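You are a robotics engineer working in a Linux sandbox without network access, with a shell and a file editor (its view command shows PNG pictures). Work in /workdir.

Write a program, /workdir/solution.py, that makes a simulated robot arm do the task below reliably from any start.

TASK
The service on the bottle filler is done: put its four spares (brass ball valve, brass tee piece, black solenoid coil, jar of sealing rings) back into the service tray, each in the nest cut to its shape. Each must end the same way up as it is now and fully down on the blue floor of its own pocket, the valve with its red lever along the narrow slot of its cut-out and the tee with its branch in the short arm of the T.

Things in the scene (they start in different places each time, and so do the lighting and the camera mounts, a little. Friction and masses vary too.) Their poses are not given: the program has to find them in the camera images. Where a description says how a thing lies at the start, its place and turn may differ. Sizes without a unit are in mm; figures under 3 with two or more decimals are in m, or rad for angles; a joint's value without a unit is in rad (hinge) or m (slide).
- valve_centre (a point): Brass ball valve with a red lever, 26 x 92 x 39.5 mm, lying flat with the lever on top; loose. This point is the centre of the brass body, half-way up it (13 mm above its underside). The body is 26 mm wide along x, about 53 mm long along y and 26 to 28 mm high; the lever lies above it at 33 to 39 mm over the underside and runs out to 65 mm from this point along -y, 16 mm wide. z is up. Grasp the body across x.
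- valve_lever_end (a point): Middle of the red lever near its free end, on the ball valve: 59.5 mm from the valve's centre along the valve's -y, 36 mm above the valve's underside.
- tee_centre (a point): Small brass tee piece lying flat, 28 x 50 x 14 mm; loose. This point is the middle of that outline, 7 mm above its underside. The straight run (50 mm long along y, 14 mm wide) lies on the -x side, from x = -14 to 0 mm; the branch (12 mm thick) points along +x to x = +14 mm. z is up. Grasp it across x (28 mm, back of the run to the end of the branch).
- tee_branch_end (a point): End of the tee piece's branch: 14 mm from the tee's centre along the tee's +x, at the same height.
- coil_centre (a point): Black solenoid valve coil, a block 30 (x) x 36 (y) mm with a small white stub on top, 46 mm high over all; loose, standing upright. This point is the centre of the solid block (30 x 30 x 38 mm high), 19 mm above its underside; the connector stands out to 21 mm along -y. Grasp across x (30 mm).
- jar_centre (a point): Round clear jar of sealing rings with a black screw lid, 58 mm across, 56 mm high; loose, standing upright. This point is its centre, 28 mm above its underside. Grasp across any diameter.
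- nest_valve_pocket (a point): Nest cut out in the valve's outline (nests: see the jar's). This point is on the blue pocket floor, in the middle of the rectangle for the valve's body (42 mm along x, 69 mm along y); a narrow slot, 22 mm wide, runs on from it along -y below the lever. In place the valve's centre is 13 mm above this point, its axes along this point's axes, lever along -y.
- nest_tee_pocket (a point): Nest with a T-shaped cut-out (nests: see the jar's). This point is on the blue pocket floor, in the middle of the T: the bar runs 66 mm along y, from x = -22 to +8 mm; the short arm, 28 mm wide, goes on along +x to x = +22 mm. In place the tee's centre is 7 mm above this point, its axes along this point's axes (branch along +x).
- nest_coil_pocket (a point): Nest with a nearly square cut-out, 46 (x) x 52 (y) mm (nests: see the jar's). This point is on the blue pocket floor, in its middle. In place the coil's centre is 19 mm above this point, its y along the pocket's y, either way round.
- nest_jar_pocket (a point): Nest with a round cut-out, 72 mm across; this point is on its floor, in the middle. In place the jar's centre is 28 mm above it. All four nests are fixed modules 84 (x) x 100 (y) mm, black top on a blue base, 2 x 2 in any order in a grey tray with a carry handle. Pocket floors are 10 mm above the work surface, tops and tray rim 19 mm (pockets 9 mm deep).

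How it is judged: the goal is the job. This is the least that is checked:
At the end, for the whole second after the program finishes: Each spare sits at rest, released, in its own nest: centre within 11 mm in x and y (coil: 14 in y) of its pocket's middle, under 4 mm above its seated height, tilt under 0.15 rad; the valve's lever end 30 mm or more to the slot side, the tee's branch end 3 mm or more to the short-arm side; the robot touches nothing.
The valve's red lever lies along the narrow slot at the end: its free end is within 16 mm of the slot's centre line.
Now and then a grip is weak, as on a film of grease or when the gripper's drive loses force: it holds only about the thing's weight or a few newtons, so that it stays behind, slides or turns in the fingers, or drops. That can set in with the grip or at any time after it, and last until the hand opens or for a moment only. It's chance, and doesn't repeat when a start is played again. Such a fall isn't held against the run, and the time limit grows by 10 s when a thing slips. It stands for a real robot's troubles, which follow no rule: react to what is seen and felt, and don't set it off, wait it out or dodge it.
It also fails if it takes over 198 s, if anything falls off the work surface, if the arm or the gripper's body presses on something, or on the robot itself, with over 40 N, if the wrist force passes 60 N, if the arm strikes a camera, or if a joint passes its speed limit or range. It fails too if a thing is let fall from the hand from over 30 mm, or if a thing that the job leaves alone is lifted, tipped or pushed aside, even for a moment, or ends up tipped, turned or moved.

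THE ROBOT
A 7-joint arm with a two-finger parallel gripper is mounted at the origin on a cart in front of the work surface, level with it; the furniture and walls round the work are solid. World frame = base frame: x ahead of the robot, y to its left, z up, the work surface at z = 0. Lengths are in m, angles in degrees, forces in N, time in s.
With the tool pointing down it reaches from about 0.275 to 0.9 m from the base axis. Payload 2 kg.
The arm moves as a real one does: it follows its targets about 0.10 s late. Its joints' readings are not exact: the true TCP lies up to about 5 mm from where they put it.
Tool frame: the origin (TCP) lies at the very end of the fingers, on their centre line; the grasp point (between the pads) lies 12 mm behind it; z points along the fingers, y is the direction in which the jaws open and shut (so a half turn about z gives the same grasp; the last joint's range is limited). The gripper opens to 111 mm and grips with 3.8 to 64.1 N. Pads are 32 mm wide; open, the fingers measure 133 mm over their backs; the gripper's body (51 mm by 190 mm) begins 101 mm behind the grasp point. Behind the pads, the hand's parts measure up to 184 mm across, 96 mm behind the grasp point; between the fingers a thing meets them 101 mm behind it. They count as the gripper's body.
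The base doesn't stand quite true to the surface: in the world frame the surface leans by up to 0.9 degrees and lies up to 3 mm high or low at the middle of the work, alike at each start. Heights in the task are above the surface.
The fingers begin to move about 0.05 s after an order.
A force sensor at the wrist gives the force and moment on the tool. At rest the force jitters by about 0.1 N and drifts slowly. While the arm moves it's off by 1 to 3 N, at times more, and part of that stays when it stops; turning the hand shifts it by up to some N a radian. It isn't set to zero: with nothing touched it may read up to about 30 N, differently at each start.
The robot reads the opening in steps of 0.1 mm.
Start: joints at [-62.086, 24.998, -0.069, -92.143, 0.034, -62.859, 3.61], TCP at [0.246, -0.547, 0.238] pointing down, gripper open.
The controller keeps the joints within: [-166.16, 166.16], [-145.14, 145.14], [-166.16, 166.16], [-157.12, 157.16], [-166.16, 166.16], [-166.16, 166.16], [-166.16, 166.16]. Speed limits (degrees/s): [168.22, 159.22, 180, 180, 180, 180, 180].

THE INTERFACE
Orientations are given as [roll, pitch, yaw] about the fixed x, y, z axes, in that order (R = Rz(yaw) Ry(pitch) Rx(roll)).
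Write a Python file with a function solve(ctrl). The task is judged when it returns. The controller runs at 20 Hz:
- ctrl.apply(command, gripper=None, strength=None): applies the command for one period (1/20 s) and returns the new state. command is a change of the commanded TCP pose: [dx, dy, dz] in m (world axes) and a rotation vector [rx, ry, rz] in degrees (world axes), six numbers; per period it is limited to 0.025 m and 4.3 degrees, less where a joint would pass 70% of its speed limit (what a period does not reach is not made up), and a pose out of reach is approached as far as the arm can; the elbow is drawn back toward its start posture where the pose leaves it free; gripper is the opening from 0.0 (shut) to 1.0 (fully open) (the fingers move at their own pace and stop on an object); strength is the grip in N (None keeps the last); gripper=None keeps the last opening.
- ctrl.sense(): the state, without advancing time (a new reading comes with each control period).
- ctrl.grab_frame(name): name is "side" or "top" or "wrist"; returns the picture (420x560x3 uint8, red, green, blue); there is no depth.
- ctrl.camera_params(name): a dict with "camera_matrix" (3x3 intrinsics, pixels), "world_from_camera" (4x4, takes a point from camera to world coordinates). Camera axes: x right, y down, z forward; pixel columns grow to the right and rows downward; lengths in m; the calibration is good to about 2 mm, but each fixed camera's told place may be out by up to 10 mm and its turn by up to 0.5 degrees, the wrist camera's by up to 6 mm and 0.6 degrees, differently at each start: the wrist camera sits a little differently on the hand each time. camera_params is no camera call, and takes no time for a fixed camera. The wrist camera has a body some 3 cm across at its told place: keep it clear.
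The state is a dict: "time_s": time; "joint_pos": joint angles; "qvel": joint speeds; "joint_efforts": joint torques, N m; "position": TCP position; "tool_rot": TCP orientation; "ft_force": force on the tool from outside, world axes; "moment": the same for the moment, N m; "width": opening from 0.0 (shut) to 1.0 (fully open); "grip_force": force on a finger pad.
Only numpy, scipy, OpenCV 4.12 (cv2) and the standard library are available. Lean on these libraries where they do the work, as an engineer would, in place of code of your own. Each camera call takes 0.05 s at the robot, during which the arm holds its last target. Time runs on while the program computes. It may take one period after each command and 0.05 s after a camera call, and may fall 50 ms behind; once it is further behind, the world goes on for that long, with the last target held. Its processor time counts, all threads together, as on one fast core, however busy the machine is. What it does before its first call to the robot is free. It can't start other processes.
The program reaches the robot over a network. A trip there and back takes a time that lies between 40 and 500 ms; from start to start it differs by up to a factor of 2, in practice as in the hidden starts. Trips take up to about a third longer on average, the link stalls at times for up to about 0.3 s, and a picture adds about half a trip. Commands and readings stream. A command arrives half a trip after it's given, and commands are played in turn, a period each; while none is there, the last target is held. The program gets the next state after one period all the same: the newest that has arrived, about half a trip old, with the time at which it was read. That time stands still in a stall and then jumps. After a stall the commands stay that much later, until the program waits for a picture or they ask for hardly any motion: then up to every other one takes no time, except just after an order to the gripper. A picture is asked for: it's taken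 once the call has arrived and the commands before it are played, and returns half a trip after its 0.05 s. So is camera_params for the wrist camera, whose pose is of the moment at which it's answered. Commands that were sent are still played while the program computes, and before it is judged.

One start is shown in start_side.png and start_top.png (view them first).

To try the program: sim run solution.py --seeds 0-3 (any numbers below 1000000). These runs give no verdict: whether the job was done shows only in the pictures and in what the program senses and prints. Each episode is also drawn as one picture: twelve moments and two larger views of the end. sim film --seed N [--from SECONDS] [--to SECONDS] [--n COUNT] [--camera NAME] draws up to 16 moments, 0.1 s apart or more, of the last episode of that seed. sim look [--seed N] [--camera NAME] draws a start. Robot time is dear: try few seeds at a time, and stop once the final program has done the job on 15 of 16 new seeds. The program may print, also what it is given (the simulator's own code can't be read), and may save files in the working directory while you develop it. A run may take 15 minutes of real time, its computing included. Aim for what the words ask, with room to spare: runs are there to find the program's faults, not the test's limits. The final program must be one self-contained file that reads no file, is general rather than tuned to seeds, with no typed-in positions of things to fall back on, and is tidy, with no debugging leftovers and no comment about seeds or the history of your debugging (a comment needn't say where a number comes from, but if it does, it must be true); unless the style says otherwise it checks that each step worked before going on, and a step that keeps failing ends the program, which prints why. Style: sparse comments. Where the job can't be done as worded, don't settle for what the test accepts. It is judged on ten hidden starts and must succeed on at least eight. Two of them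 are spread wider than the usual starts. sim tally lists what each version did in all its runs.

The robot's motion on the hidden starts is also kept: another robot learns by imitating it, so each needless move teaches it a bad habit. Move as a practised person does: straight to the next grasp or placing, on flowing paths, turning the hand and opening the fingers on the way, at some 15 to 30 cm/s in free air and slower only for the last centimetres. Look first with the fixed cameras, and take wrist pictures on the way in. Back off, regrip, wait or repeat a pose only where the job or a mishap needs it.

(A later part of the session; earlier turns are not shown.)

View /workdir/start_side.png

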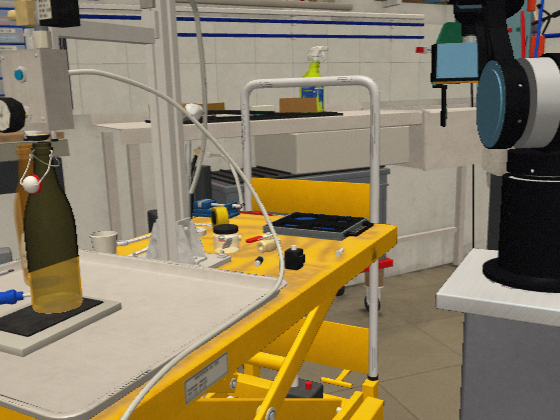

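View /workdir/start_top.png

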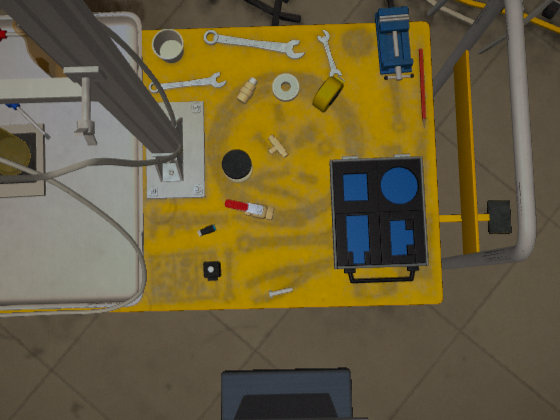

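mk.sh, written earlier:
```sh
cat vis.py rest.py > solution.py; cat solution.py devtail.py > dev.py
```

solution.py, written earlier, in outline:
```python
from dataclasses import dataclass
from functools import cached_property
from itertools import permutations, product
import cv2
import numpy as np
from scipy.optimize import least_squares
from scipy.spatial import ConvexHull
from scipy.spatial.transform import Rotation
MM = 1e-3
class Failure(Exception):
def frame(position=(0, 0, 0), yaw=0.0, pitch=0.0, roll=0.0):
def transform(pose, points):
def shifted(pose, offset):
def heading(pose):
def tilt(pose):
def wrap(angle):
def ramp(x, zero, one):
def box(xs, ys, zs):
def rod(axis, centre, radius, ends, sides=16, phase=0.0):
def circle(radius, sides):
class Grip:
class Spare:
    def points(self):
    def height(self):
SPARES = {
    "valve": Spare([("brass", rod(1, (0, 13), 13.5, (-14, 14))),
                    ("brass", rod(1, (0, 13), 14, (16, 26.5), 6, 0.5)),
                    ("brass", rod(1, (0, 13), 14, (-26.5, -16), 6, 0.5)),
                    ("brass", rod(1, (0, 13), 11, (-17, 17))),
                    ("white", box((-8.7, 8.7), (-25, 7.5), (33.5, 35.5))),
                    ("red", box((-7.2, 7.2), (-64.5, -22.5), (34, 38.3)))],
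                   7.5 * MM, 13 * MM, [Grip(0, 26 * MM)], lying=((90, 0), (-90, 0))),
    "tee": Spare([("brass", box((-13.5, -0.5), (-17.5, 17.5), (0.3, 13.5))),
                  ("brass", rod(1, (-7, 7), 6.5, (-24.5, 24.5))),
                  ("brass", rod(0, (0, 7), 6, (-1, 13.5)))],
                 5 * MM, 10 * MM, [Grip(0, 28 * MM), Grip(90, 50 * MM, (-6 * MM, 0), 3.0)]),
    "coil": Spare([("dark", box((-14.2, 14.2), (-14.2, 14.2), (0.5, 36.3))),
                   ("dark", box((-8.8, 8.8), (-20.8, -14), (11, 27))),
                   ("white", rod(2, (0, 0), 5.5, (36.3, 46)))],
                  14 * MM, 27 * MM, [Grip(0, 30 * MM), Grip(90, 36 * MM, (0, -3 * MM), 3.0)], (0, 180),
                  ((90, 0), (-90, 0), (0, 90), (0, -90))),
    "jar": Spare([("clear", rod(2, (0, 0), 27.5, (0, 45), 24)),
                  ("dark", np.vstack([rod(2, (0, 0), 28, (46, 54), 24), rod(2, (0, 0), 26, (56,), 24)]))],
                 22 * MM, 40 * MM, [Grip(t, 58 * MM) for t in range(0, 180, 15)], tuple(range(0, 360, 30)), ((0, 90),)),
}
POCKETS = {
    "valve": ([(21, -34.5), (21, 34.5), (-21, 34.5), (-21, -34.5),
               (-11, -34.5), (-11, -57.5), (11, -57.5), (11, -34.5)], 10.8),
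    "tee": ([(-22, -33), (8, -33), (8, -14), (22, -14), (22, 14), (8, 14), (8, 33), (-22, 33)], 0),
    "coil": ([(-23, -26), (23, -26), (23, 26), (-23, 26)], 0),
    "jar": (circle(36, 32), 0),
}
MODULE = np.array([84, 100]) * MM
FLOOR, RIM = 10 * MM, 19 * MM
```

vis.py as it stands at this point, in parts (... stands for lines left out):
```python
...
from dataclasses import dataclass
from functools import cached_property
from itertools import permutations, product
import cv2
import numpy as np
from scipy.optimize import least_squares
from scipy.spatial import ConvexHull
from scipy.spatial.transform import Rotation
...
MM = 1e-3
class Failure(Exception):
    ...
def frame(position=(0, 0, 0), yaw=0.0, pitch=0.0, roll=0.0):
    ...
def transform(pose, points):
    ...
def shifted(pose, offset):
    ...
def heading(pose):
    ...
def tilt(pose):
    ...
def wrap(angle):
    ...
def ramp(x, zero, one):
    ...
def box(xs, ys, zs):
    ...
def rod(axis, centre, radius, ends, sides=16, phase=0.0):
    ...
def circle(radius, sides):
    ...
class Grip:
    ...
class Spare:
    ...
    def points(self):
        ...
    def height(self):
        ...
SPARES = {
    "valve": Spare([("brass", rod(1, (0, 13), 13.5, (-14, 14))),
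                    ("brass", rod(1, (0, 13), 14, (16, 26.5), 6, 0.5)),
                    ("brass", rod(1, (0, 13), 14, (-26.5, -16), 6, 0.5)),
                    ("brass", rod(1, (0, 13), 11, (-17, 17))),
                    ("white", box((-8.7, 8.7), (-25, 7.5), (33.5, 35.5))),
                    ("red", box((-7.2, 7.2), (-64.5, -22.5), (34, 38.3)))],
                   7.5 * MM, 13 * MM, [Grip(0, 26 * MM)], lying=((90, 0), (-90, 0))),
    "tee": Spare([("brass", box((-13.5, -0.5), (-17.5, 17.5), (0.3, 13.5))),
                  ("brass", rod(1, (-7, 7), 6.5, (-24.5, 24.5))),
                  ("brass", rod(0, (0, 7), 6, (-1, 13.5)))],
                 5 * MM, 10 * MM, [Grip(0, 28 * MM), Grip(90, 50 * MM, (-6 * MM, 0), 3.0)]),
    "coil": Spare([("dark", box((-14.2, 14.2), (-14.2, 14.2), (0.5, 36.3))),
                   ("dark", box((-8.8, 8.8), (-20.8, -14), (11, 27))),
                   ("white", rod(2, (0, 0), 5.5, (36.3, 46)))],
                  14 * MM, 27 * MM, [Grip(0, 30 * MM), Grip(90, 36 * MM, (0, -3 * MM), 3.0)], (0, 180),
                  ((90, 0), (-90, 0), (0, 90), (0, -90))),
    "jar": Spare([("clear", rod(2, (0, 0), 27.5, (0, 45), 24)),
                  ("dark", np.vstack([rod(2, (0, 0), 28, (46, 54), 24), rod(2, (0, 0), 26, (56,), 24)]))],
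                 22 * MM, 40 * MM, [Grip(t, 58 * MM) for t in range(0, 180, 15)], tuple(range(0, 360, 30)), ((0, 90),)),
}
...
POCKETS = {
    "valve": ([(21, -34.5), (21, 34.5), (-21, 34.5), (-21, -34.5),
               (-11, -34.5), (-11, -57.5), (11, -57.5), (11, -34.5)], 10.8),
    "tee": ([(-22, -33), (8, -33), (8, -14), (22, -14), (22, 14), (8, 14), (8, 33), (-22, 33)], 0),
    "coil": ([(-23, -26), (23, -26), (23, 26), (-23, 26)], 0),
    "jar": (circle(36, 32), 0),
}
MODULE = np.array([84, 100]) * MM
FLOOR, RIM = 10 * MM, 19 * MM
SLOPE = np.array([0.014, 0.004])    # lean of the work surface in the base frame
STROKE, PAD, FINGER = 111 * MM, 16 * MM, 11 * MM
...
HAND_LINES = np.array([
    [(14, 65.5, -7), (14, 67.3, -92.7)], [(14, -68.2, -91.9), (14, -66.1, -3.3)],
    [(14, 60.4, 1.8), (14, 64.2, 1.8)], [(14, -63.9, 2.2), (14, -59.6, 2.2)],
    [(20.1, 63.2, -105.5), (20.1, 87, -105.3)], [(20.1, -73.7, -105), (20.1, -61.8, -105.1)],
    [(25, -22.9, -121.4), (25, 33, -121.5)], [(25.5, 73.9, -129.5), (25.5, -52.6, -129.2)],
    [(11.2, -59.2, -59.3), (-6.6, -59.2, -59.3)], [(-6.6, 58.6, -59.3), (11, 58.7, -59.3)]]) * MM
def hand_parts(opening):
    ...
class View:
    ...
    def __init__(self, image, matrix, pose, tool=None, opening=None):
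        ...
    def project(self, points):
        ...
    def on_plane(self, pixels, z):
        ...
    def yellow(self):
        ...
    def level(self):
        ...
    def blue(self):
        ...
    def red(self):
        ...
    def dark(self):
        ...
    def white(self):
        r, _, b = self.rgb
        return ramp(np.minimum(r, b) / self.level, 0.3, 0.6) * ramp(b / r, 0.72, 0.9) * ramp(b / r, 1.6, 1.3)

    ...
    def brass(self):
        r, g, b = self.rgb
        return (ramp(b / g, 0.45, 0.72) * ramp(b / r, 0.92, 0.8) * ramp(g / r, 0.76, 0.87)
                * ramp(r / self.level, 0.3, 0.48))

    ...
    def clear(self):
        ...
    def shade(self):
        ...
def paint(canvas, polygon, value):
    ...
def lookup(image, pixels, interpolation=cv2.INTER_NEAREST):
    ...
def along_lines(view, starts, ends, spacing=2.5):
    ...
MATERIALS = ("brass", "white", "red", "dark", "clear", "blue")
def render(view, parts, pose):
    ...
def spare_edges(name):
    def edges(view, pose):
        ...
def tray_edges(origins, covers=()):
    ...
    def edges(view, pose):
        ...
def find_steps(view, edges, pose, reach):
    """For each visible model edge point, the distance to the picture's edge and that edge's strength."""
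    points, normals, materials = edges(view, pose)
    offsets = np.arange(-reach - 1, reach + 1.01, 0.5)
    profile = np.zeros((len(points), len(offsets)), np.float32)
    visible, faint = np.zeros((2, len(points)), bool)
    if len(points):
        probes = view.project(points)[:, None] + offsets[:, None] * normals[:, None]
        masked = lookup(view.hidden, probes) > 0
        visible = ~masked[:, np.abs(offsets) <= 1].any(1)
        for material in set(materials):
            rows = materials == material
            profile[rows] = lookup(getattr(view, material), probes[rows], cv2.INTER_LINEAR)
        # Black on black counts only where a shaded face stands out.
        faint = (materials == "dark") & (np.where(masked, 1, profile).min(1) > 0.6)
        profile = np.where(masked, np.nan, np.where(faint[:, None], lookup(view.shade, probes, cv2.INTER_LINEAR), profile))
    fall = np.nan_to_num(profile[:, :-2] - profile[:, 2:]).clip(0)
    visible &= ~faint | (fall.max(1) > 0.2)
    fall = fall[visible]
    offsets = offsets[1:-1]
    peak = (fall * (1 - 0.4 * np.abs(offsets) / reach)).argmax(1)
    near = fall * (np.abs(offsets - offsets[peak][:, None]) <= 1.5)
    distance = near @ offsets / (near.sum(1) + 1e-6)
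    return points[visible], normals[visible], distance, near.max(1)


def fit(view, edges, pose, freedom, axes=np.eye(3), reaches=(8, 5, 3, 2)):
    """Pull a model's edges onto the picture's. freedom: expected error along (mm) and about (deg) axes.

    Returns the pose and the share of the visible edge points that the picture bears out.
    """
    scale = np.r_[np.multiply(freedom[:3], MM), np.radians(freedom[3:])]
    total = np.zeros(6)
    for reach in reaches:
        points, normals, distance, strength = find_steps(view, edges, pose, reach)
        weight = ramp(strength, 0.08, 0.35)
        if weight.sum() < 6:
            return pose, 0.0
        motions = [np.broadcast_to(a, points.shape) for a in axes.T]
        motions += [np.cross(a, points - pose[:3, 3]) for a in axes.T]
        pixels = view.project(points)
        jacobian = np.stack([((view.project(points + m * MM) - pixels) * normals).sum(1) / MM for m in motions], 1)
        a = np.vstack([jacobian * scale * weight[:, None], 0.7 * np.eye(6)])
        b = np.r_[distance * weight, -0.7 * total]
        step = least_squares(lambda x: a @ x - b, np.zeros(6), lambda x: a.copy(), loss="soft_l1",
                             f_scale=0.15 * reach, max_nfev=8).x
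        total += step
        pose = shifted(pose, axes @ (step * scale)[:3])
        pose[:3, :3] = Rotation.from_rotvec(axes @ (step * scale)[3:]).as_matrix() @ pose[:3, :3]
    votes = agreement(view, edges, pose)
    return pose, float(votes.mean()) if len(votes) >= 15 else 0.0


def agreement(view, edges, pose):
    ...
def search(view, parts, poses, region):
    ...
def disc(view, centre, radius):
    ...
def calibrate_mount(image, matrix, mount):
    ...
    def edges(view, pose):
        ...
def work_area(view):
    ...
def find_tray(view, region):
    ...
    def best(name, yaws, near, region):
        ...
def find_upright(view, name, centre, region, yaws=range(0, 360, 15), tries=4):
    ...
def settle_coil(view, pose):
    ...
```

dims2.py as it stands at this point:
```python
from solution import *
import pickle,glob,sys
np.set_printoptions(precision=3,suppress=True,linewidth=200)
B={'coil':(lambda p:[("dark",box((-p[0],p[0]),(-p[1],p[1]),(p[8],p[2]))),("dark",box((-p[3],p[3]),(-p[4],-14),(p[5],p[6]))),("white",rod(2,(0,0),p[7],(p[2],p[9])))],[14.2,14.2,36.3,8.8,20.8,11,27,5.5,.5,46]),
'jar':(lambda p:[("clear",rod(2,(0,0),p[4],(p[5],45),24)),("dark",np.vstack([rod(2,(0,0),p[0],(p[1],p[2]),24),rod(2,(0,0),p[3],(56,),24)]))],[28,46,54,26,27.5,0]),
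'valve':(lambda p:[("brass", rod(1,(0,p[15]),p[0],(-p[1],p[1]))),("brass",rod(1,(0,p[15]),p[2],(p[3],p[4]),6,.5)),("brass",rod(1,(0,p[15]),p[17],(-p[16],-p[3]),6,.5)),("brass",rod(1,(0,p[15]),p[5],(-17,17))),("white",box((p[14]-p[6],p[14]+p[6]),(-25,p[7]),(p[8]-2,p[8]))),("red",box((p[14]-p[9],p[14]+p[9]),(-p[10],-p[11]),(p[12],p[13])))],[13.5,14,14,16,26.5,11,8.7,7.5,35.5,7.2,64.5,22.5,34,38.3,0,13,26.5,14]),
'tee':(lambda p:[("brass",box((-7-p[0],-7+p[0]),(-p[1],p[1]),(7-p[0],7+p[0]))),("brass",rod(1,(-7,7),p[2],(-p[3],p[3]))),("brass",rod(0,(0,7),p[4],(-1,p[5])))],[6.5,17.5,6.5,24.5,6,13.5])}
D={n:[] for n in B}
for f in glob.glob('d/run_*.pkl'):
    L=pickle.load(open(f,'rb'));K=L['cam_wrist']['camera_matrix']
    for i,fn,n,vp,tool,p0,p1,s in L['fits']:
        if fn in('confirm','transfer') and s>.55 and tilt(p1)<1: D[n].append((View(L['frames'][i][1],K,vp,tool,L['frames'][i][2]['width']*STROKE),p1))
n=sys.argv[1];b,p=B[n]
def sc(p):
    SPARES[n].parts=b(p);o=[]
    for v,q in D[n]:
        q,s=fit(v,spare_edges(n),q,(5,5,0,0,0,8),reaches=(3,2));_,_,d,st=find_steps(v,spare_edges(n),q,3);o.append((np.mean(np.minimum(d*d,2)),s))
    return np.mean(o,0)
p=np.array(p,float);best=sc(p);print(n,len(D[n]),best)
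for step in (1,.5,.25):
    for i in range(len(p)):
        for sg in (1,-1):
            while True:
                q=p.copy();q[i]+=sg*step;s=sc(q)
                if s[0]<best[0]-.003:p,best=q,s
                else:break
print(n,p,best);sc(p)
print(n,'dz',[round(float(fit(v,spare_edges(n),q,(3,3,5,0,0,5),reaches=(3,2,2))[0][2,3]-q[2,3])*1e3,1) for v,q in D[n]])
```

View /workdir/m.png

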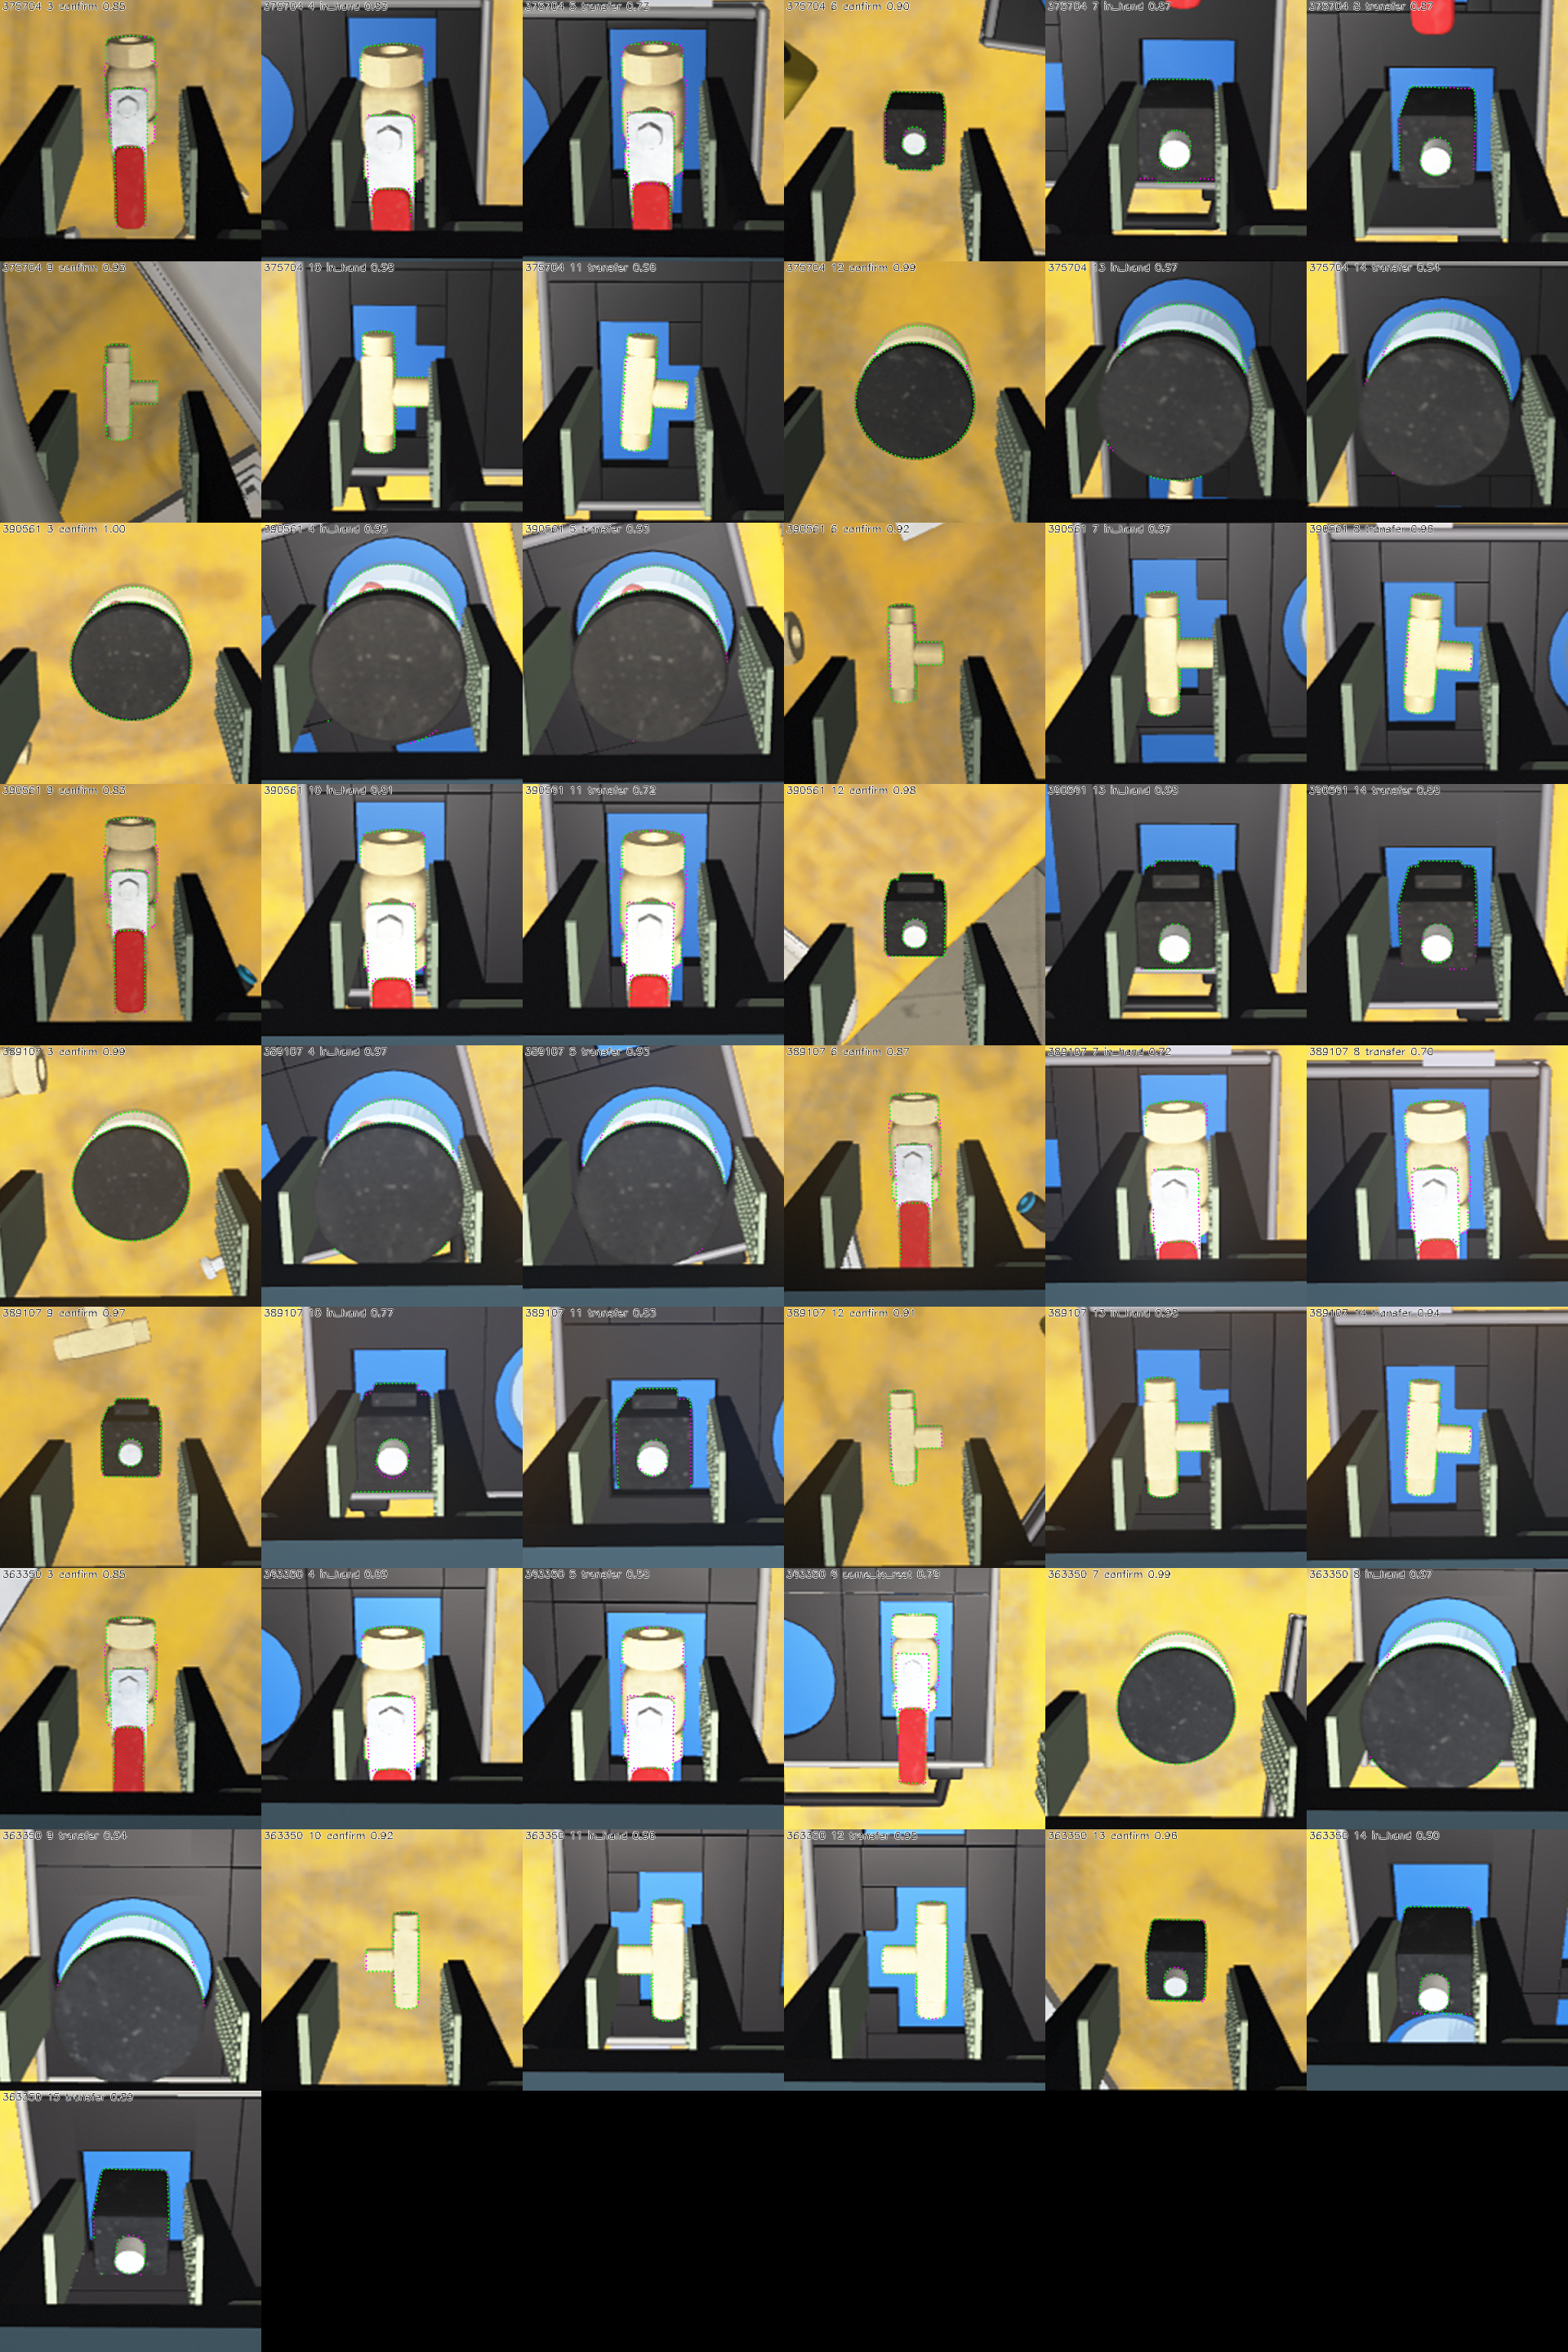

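```bash
cd /workdir; python3 - <<'E'
s=open('vis.py').read()
s=s.replace("return points[visible], normals[visible], distance, near.max(1)","return points[visible], normals[visible], distance, near.max(1)")
s=s.replace('''    total = np.zeros(6)
''','''    total = np.zeros(7)
''')
s=s.replace('''        a = np.vstack([jacobian * scale * weight[:, None], 0.7 * np.eye(6)])
        b = np.r_[distance * weight, -0.7 * total]
        step = least_squares(lambda x: a @ x - b, np.zeros(6), lambda x: a.copy(), loss="soft_l1",
                             f_scale=0.15 * reach, max_nfev=8).x
        total += step
        pose = shifted(pose, axes @ (step * scale)[:3])
        pose[:3, :3] = Rotation.from_rotvec(axes @ (step * scale)[3:]).as_matrix() @ pose[:3, :3]
''','''        # The seventh unknown is glare, which swells or shrinks all outlines alike.
        a = np.vstack([np.c_[jacobian * scale, np.full(len(points), GLARE)] * weight[:, None], STIFF * np.eye(7)])
        b = np.r_[distance * weight, -STIFF * total]
        step = least_squares(lambda x: a @ x - b, np.zeros(7), lambda x: a.copy(), loss="soft_l1",
                             f_scale=0.15 * reach, max_nfev=8).x[:6]
        total[:6] += step
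        pose = shifted(pose, axes @ (step * scale)[:3])
        pose[:3, :3] = Rotation.from_rotvec(axes @ (step * scale)[3:]).as_matrix() @ pose[:3, :3]
''')
s=s.replace("def fit(view","GLARE, STIFF = 0.5, 0.7\n\n\ndef fit(view")
s=s.replace("* ramp(b / r, 0.72, 0.9) *","* ramp(b / r, 0.75, 0.98) *").replace("ramp(b / r, 0.92, 0.8)","ramp(b / r, 0.97, 0.84)")
open('vis.py','w').write(s)
E
sh mk.sh; cat > tz.py <<'E'
from solution import *
import solution,pickle,glob
np.set_printoptions(precision=1,suppress=True,linewidth=200)
for f in sorted(glob.glob('d/run_*.pkl')):
    L=pickle.load(open(f,'rb'));K=L['cam_wrist']['camera_matrix'];c=L['cam_top'];top=View(L['frames'][1][1],c['camera_matrix'],c['world_from_camera']);_,org=find_tray(top,work_area(top))
    cov={};print(f);V=[];tr=None
    for i,fn,n,vp,tool,p0,p1,s in L['fits']:
        if fn in('in_hand','transfer'):cov[n]=p1
        if n=='tray':tr=p1
        if n=='tray' or fn=='transfer':V.append((View(L['frames'][i][1],K,vp,tool,L['frames'][i][2]['width']*STROKE),list(cov.items()),tr,L['frames'][i][2]))
    for g,tl in((0,0),(.5,0),(.5,.5)):
        solution.GLARE=g
        print(g,tl,np.array([fit(v,tray_edges(org,cv),leaning(frame(t[:3,3],heading(t))),(3,3,4,tl,tl,1),reaches=(3,2,2))[0][2,3] for v,cv,t,s in V])*1e3)
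    S=[s[2] for s in L['states']];Fz=np.array([s['ft_force'][2] for s in S]);Fz-=np.median(Fz);k=Fz.argmax();print('   peak',Fz[k].round(1),S[k]['time_s'],S[k]['position']*1e3)
E
python3 tz.py; for n in valve coil jar tee; do python3 dims2.py $n > dm_$n.txt & done; wait; cat dm_*.txt
```

```text
d/run_363350.pkl
0 0 [5.  2.2 2.9 3.7 3.7 5.  4.5 3.4 5.1]
0.5 0 [3.5 1.3 2.2 3.1 3.4 4.3 3.8 3.1 4.5]
0.5 0.5 [3.5 1.4 2.3 3.2 3.5 4.3 3.8 3.  4.3]
   peak 6.8 41.1417 [669.4  56.9  22.9]
d/run_375704.pkl
0 0 [3.5 5.9 4.1 3.7 3.1 4.4 4.  4.4 4.1]
0.5 0 [2.7 5.2 3.3 3.2 2.7 4.3 3.9 4.4 4.4]
0.5 0.5 [2.6 5.  3.3 3.3 2.8 4.3 3.9 4.3 4.3]
   peak 11.1 38.4583 [619.7  41.9  27.9]
d/run_386338.pkl
0 0 [3.3 4.7 5.6 3.8 3.3 4.3 4.3 3.2 2.5]
0.5 0 [2.9 4.  3.8 3.6 3.1 4.  4.  3.3 2.6]
0.5 0.5 [3.  4.  3.7 3.6 3.1 3.7 3.7 3.2 2.5]
   peak 8.5 8.4583 [517.6 111.8  19.4]
d/run_389107.pkl
0 0 [5.3 4.6 4.3 4.1 4.2 1.4 3.8 4.1 5.3]
0.5 0 [4.4 3.9 3.8 2.9 3.4 1.5 3.9 4.1 5. ]
0.5 0.5 [4.3 4.  3.9 2.8 3.4 1.6 3.9 4.  5. ]
   peak 20.4 32.575 [ 532.1 -135.4   28.1]
d/run_390561.pkl
0 0 [4.2 3.7 3.6 3.7 4.2 3.1 3.4 3.6 3.2]
0.5 0 [3.4 3.1 2.9 3.7 3.8 2.8 3.  3.3 2.8]
0.5 0.5 [3.3 3.  2.8 3.7 4.  2.7 3.  3.2 2.9]
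   peak 8.7 18.35 [558.8  85.   11.7]
d/run_391413.pkl
0 0 [4.4 3.5 4.9 3.6 3.9 3.9 4.7 3.7 4.2]
0.5 0 [3.7 3.1 4.2 2.9 3.4 3.8 4.5 3.6 4.1]
0.5 0.5 [3.7 3.1 4.1 2.9 3.3 3.7 4.5 3.2 3.8]
   peak 18.9 12.1667 [ 586.7 -200.5   34.5]
coil 12 [0.357 0.908]
coil [14.45 13.7  37.3   8.8  20.8  11.5  27.    5.5  -1.   47.  ] [0.187 0.964]
coil dz [0.1, -3.6, 5.7, 2.4, -1.6, -0.7, 3.5, 1.3, 1.7, 2.0, -1.5, 1.7]
jar 12 [0.207 0.955]
jar [28.   46.   54.   26.   27.75  0.  ] [0.204 0.948]
jar dz [-0.4, -1.2, -1.1, -2.7, -2.1, -0.6, 0.5, -0.4, -0.3, 0.7, -1.7, -0.5]
tee 12 [0.222 0.942]
tee [ 6.5  16.5   6.75 24.5   6.   14.  ] [0.153 0.972]
tee dz [-1.9, -0.7, 1.2, -1.5, -0.3, -2.0, -0.3, -0.8, -0.9, 1.1, -1.3, 0.1]
valve 12 [0.54  0.798]
valve [13.   11.   14.   16.   26.5  10.75  8.95  6.5  35.5   7.2  63.5  22.5  34.75 39.3   0.   14.   25.5  14.  ] [0.342 0.883]
valve dz [-0.7, 0.5, 1.3, 1.6, -1.3, 0.6, 0.0, -1.5, 0.4, 1.0, -1.4, -0.0]
```

```bash
cd /workdir; cat > st.py <<'E'
import pickle,sys,numpy as np
np.set_printoptions(precision=1,suppress=True,linewidth=200)
L=pickle.load(open(f'd/run_{sys.argv[1]}.pkl','rb'));a,b=map(float,sys.argv[2:4]);p=L['frames'][0][2]['position'].copy();nf=0
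for c,k,s,n in L['states']:
    p+=c[:3]
    if n!=nf and a<s['time_s']<b:f=L['frames'][n-1][2];print('FRAME',n-1,round(f['time_s'],2),f['position']*1e3)
    nf=n
    if a<s['time_s']<b:print(p*1e3,k,round(s['time_s'],2),s['position']*1e3,round(abs(s['qvel']).max(),1),s['ft_force'],round(s['width']*111,1),round(s['grip_force'],1))
E
python3 st.py 389107 27 33.6
```

```text
FRAME 9 27.06 [648.1  16.8  76.8]
[647.9  18.6  76. ] {} 27.11 [648.1  16.8  76.8] 0.1 [-21.5  -1.   -6.4] 44.9 0.0
[647.8  18.6  75.5] {} 27.16 [648.2  16.8  76.7] 0.1 [-21.5  -0.9  -6.4] 44.9 0.0
[647.8  18.5  74.2] {} 27.21 [648.1  16.9  76.7] 0.3 [-21.4  -0.9  -6.4] 44.9 0.0
[647.7  18.3  71.8] {} 27.26 [648.1  17.1  76.7] 0.4 [-21.5  -0.9  -6.3] 44.9 0.0
[647.6  18.   68. ] {} 27.31 [648.1  17.3  76.7] 0.4 [-21.4  -0.9  -6.5] 44.9 0.0
[647.5  17.7  63. ] {} 27.36 [648.1  17.5  76.7] 0.4 [-21.4  -0.9  -6.3] 44.9 0.0
[647.4  17.4  56.8] {} 27.41 [648.1  17.7  76.7] 0.3 [-21.4  -0.9  -6.3] 44.9 0.0
[647.3  17.1  50.1] {} 27.46 [648.1  17.9  76.7] 0.2 [-21.5  -1.   -6.4] 44.9 0.0
[647.2  16.9  43.5] {} 27.51 [648.1  18.1  76.6] 0.2 [-21.4  -0.9  -6.5] 44.9 0.0
[647.2  16.8  37.5] {} 27.56 [648.1  18.2  76.6] 1.0 [-21.5  -1.   -6.3] 44.9 0.0
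[647.1  16.7  32.5] {} 27.57 [648.1  18.2  76.6] 1.7 [-21.5  -1.3  -6.2] 44.9 0.0
[647.1  16.7  28.5] {} 27.62 [648.   18.5  76.3] 2.7 [-21.5  -1.4  -6.3] 44.9 0.0
[647.1  16.7  25.5] {} 27.68 [648.   19.   75.7] 3.9 [-21.7  -1.   -6.3] 44.9 0.0
[647.1  16.7  23.6] {} 27.7 [648.   19.3  75.3] 4.1 [-21.6  -0.7  -6.3] 44.9 0.0
[647.1  16.7  22.3] {} 27.74 [648.1  19.4  74.5] 4.6 [-21.6  -0.9  -5.8] 44.9 0.0
[647.1  16.7  21.6] {} 27.79 [648.5  19.2  72.8] 7.1 [-21.3  -0.7  -5.7] 44.9 0.0
[647.1  16.7  21.2] {} 27.89 [648.9  18.   65.1] 11.8 [-21.4  -0.9  -5. ] 44.9 0.0
[647.1  16.7  21.1] {} 27.94 [648.6  17.3  58.8] 13.2 [-21.1  -1.   -5.7] 44.9 0.0
[647.1  16.7  21.1] {} 27.94 [648.6  17.3  58.8] 13.2 [-21.1  -1.   -5.7] 44.9 0.0
[647.1  16.7  21.1] {'gripper': 0.0, 'strength': 22.0} 27.97 [648.3  17.   55.3] 13.4 [-21.5  -0.7  -6.2] 44.9 0.0
[647.1  16.7  21.1] {} 28.02 [647.6  16.6  47.8] 13.2 [-21.9  -0.9  -6.6] 44.9 0.0
[647.1  16.7  21.1] {} 28.16 [645.9  16.1  29.7] 7.1 [-21.7  -0.8  -7.9] 44.9 0.0
[647.1  16.7  21.1] {} 28.19 [645.6  16.1  27.3] 4.9 [-22.   -0.4  -7.4] 44.9 0.0
[647.1  16.7  21.1] {} 28.24 [645.8  16.   25.1] 5.0 [-21.8  -0.8  -6.7] 44.9 0.0
[647.1  16.7  21.1] {} 28.29 [646.5  16.   23.8] 4.5 [-21.4  -1.3  -6.6] 44.9 0.0
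[647.1  16.7  21.1] {} 28.3 [646.6  16.   23.7] 4.3 [-21.6  -1.4  -6.5] 44.9 0.0
[647.1  16.7  21.1] {} 28.32 [646.8  16.1  23.4] 3.9 [-21.3  -1.6  -6.4] 44.9 0.0
[647.1  16.7  21.1] {} 28.37 [647.2  16.2  22.8] 2.9 [-21.3  -1.3  -6.5] 44.9 0.0
[647.1  16.7  21.1] {} 28.42 [647.4  16.3  22.3] 2.7 [-21.3  -0.9  -6.2] 44.9 0.0
[647.1  16.7  21.1] {} 28.52 [647.3  16.4  21.4] 2.5 [-21.6  -1.1  -6.5] 44.9 0.0
[647.1  16.7  21.1] {} 28.61 [647.2  16.3  20.9] 3.6 [-21.7  -1.1  -6.1] 33.3 2.1
[647.1  16.7  21.1] {} 28.66 [647.2  16.3  20.9] 2.3 [-22.   -0.5  -3.8] 29.9 21.9
[647.1  16.7  21.1] {} 28.7 [647.2  16.3  20.9] 2.3 [-21.5  -1.1  -7.7] 29.9 21.9
[647.1  16.7  21.2] {} 28.75 [647.   16.3  20.9] 2.3 [-21.3  -1.   -7.7] 29.9 21.9
[647.1  16.7  21.7] {} 28.78 [646.9  16.4  20.9] 2.3 [-21.5  -0.9  -8. ] 29.9 21.9
[647.1  16.7  23. ] {} 28.83 [646.9  16.3  20.9] 2.3 [-21.5  -1.   -7.9] 29.9 21.9
[647.1  16.7  25.4] {} 28.88 [646.9  16.3  21. ] 2.3 [-21.4  -0.9  -7.8] 29.9 21.9
[647.1  16.7  29.1] {} 28.93 [647.   16.3  21.1] 2.2 [-21.5  -0.9  -7.9] 29.9 21.9
[647.   16.5  34. ] {} 28.98 [647.1  16.3  21.2] 2.2 [-21.7  -1.   -8. ] 29.9 21.9
[646.4  15.8  39.6] {} 29.02 [647.2  16.3  21.3] 2.2 [-21.5  -0.9  -7.9] 29.9 21.9
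[645.1  14.2  45.1] {} 29.12 [647.2  16.3  21.3] 2.1 [-21.5  -0.8  -7.9] 29.9 21.9
[642.8  11.3  49.9] {} 29.16 [647.2  16.3  21.3] 2.1 [-21.5  -0.9  -7.9] 29.9 21.9
[639.4   6.9  53.4] {} 29.21 [647.2  16.3  21.3] 2.0 [-21.5  -0.8  -8. ] 29.9 21.9
[634.9   1.2  55.6] {} 29.26 [647.2  16.3  21.3] 2.0 [-21.5  -1.   -8. ] 29.9 21.9
[629.4  -5.8  56.7] {} 29.27 [647.2  16.3  21.4] 2.0 [-21.5  -0.9  -7.9] 29.9 21.9
[623.3 -13.5  57.2] {} 29.28 [647.2  16.3  21.4] 2.0 [-21.6  -0.9  -8. ] 29.9 21.9
[616.9 -21.6  57.3] {} 29.33 [647.2  16.3  21.5] 1.9 [-21.6  -1.   -8.1] 29.9 21.9
[610.4 -29.8  57.3] {} 29.38 [647.4  16.3  22.1] 2.1 [-21.4  -0.9  -8.2] 29.9 21.9
[603.9 -38.1  57.3] {} 29.49 [646.5  16.2  26. ] 7.2 [-21.2  -0.7  -9.2] 29.9 21.9
[597.4 -46.3  57.3] {} 29.56 [645.6  16.   31.3] 9.1 [-21.5  -1.2  -9. ] 29.9 21.9
[591.  -54.5  57.3] {} 29.61 [645.3  15.5  36.7] 10.9 [-21.6  -0.2  -8.7] 29.9 21.9
[584.5 -62.7  57.3] {} 29.62 [645.3  15.3  38.7] 11.7 [-21.2   0.   -8. ] 29.9 21.9
[578.  -70.9  57.3] {} 29.68 [645.5  14.1  45. ] 21.9 [-19.8  -0.3  -7.7] 29.9 21.9
[571.5 -79.1  57.3] {} 29.73 [644.4  11.7  50.5] 34.4 [-20.2  -0.6  -7.2] 29.9 21.9
[565.1 -87.3  57.3] {} 29.75 [643.2  10.   52.8] 40.6 [-20.3  -0.9  -7.1] 29.9 21.9
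[558.6 -95.5  57.3] {} 29.79 [640.    6.3  55.8] 51.5 [-19.8  -1.3  -6.4] 29.9 21.9
[ 552.2 -103.7   57.3] {} 29.84 [635.    0.5  58.1] 62.4 [-20.7  -1.6  -6.4] 29.9 21.9
[ 546.  -111.5   57.3] {} 29.94 [622.9 -14.7  59.6] 75.3 [-20.   -1.4  -7.6] 29.9 21.9
[ 540.4 -118.6   57.3] {} 30.0 [615.1 -24.7  59.6] 78.2 [-20.7  -2.6  -6.5] 29.9 21.9
[ 535.6 -124.7   57.3] {} 30.05 [608.4 -33.4  59.5] 79.4 [-20.5  -2.   -7.4] 29.9 21.9
[ 531.9 -129.3   57.3] {} 30.1 [601.8 -42.1  59.5] 80.2 [-21.8  -2.5  -7.9] 29.9 21.9
[ 529.4 -132.5   57.3] {} 30.12 [599.6 -44.9  59.5] 80.4 [-21.7  -3.1  -7.9] 29.9 21.9
[ 527.9 -134.4   57.3] {} 30.17 [593.1 -53.4  59.5] 80.9 [-20.6  -2.8  -7.3] 29.9 21.9
[ 527.2 -135.3   57.3] {} 30.22 [586.6 -61.7  59.5] 81.4 [-19.7  -2.1  -8.2] 29.9 21.9
[ 527.  -135.6   57.3] {} 30.31 [574.8 -76.8  59.5] 82.2 [-20.9  -2.   -8.1] 29.9 21.9
[ 527.  -135.6   57.3] {} 30.35 [569.4 -83.7  59.5] 82.7 [-20.3  -0.7  -9. ] 29.9 21.9
[ 527.  -135.6   57.3] {} 30.4 [563.  -91.9  59.5] 82.9 [-19.8  -1.8  -8.8] 29.9 21.9
[ 527.  -135.6   57.3] {} 30.45 [ 556.5 -100.1   59.5] 81.9 [-18.8  -2.9  -8.4] 29.9 21.9
FRAME 10 31.19 [ 527.3 -135.1   57.8]
[ 527.  -135.6   57.2] {} 31.21 [ 527.3 -135.1   57.7] 0.3 [-19.1  -2.8  -8. ] 29.9 21.9
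[ 527.1 -135.6   57. ] {} 31.26 [ 527.2 -135.    57.7] 0.1 [-19.1  -2.8  -8. ] 29.9 21.9
[ 527.3 -135.6   56.3] {} 31.31 [ 527.2 -135.1   57.6] 0.3 [-19.2  -2.8  -7.9] 29.9 21.9
[ 527.8 -135.6   55.1] {} 31.36 [ 527.2 -135.2   57.6] 0.4 [-19.1  -2.7  -7.9] 29.9 21.9
[ 528.4 -135.5   53.3] {} 31.41 [ 527.2 -135.4   57.7] 0.4 [-19.2  -2.7  -8. ] 29.9 21.9
[ 529.2 -135.4   51. ] {} 31.46 [ 527.2 -135.6   57.7] 0.4 [-19.3  -2.7  -8. ] 29.9 21.9
[ 529.9 -135.3   48.3] {} 31.51 [ 527.2 -135.8   57.7] 0.3 [-19.3  -2.7  -7.8] 29.9 21.9
[ 530.6 -135.3   45.5] {} 31.55 [ 527.2 -135.9   57.7] 0.2 [-19.2  -2.8  -8. ] 29.9 21.9
[ 531.2 -135.2   42.7] {} 31.57 [ 527.2 -135.9   57.7] 0.3 [-19.2  -2.8  -8. ] 29.9 21.9
[ 531.5 -135.2   40.1] {} 31.62 [ 527.2 -136.    57.7] 0.5 [-19.1  -2.8  -7.9] 29.9 21.9
[ 531.6 -135.2   37.7] {} 31.73 [ 527.2 -136.3   57.5] 3.7 [-19.3  -2.4  -8. ] 29.9 21.9
[ 531.7 -135.2   35.4] {} 31.77 [ 527.5 -136.7   57.4] 5.2 [-19.8  -2.7  -8.1] 29.9 21.9
[ 531.7 -135.2   33.3] {} 31.83 [ 528.6 -137.2   56.9] 11.0 [-18.7  -2.7  -7.6] 29.9 21.9
[ 531.7 -135.2   31.2] {} 31.88 [ 528.9 -137.2   56.2] 6.2 [-18.7  -2.8  -8.4] 29.9 21.9
[ 531.7 -135.2   29.5] {} 31.92 [ 528.5 -137.    55.8] 4.2 [-19.4  -2.8  -8.1] 29.9 21.9
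[ 531.7 -135.2   28.1] {} 31.97 [ 528.7 -136.4   55. ] 14.6 [-19.4  -2.8  -7.8] 29.9 21.9
[ 531.7 -135.2   27.1] {} 32.02 [ 529.9 -136.1   53.6] 24.1 [-18.3  -2.5  -7.2] 29.9 21.9
[ 531.7 -135.2   26.5] {} 32.08 [ 531.  -136.1   50.8] 27.3 [-18.9  -2.9  -7.8] 29.9 21.9
[ 531.7 -135.2   26.2] {} 32.13 [ 531.2 -136.1   48.3] 25.9 [-19.4  -2.5  -8.5] 29.9 21.9
[ 531.7 -135.2   26.1] {} 32.18 [ 531.2 -136.    45.6] 22.0 [-19.2  -2.3  -8.1] 29.9 21.9
[ 531.7 -135.2   26. ] {} 32.23 [ 531.2 -135.8   42.9] 16.7 [-19.4  -2.9  -8.1] 29.9 21.9
[ 531.7 -135.2   26. ] {'gripper': 0.37837837837837834, 'strength': 22.0} 32.27 [ 531.3 -135.7   40.7] 12.5 [-19.5  -2.8  -8.2] 29.9 21.9
[ 531.7 -135.2   26. ] {} 32.27 [ 531.3 -135.7   40.7] 12.5 [-19.5  -2.8  -8.2] 29.9 21.9
[ 531.7 -135.2   26. ] {} 32.33 [ 531.6 -135.5   38.2] 8.9 [-19.   -2.6  -7.9] 29.9 21.9
[ 531.7 -135.2   26. ] {} 32.38 [ 531.9 -135.4   35.7] 6.7 [-19.1  -2.8  -7.7] 29.9 21.9
[ 531.7 -135.2   26. ] {} 32.48 [ 531.8 -135.4   30.7] 4.8 [-19.2  -2.5  -8.5] 29.9 21.9
[ 531.7 -135.2   26. ] {} 32.52 [ 531.5 -135.5   29.1] 4.0 [-19.8  -2.8  -8.4] 29.9 21.9
[ 531.7 -135.2   26. ] {} 32.58 [ 532.1 -135.4   28.1] 3.2 [-19.7   0.3  13.7] 29.9 22.0
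FRAME 11 33.29 [ 531.9 -135.6   26.3]
[ 531.7 -135.2   26.2] {} 33.42 [ 531.8 -135.5   26.2] 0.1 [-19.2  -2.6  -6.6] 42.0 0.0
[ 531.7 -135.2   26.7] {} 33.48 [ 531.8 -135.5   26.3] 0.0 [-19.2  -2.6  -6.5] 42.0 0.0
[ 531.7 -135.2   27.9] {} 33.55 [ 531.8 -135.5   26.2] 0.0 [-19.2  -2.5  -6.5] 42.0 0.0
```

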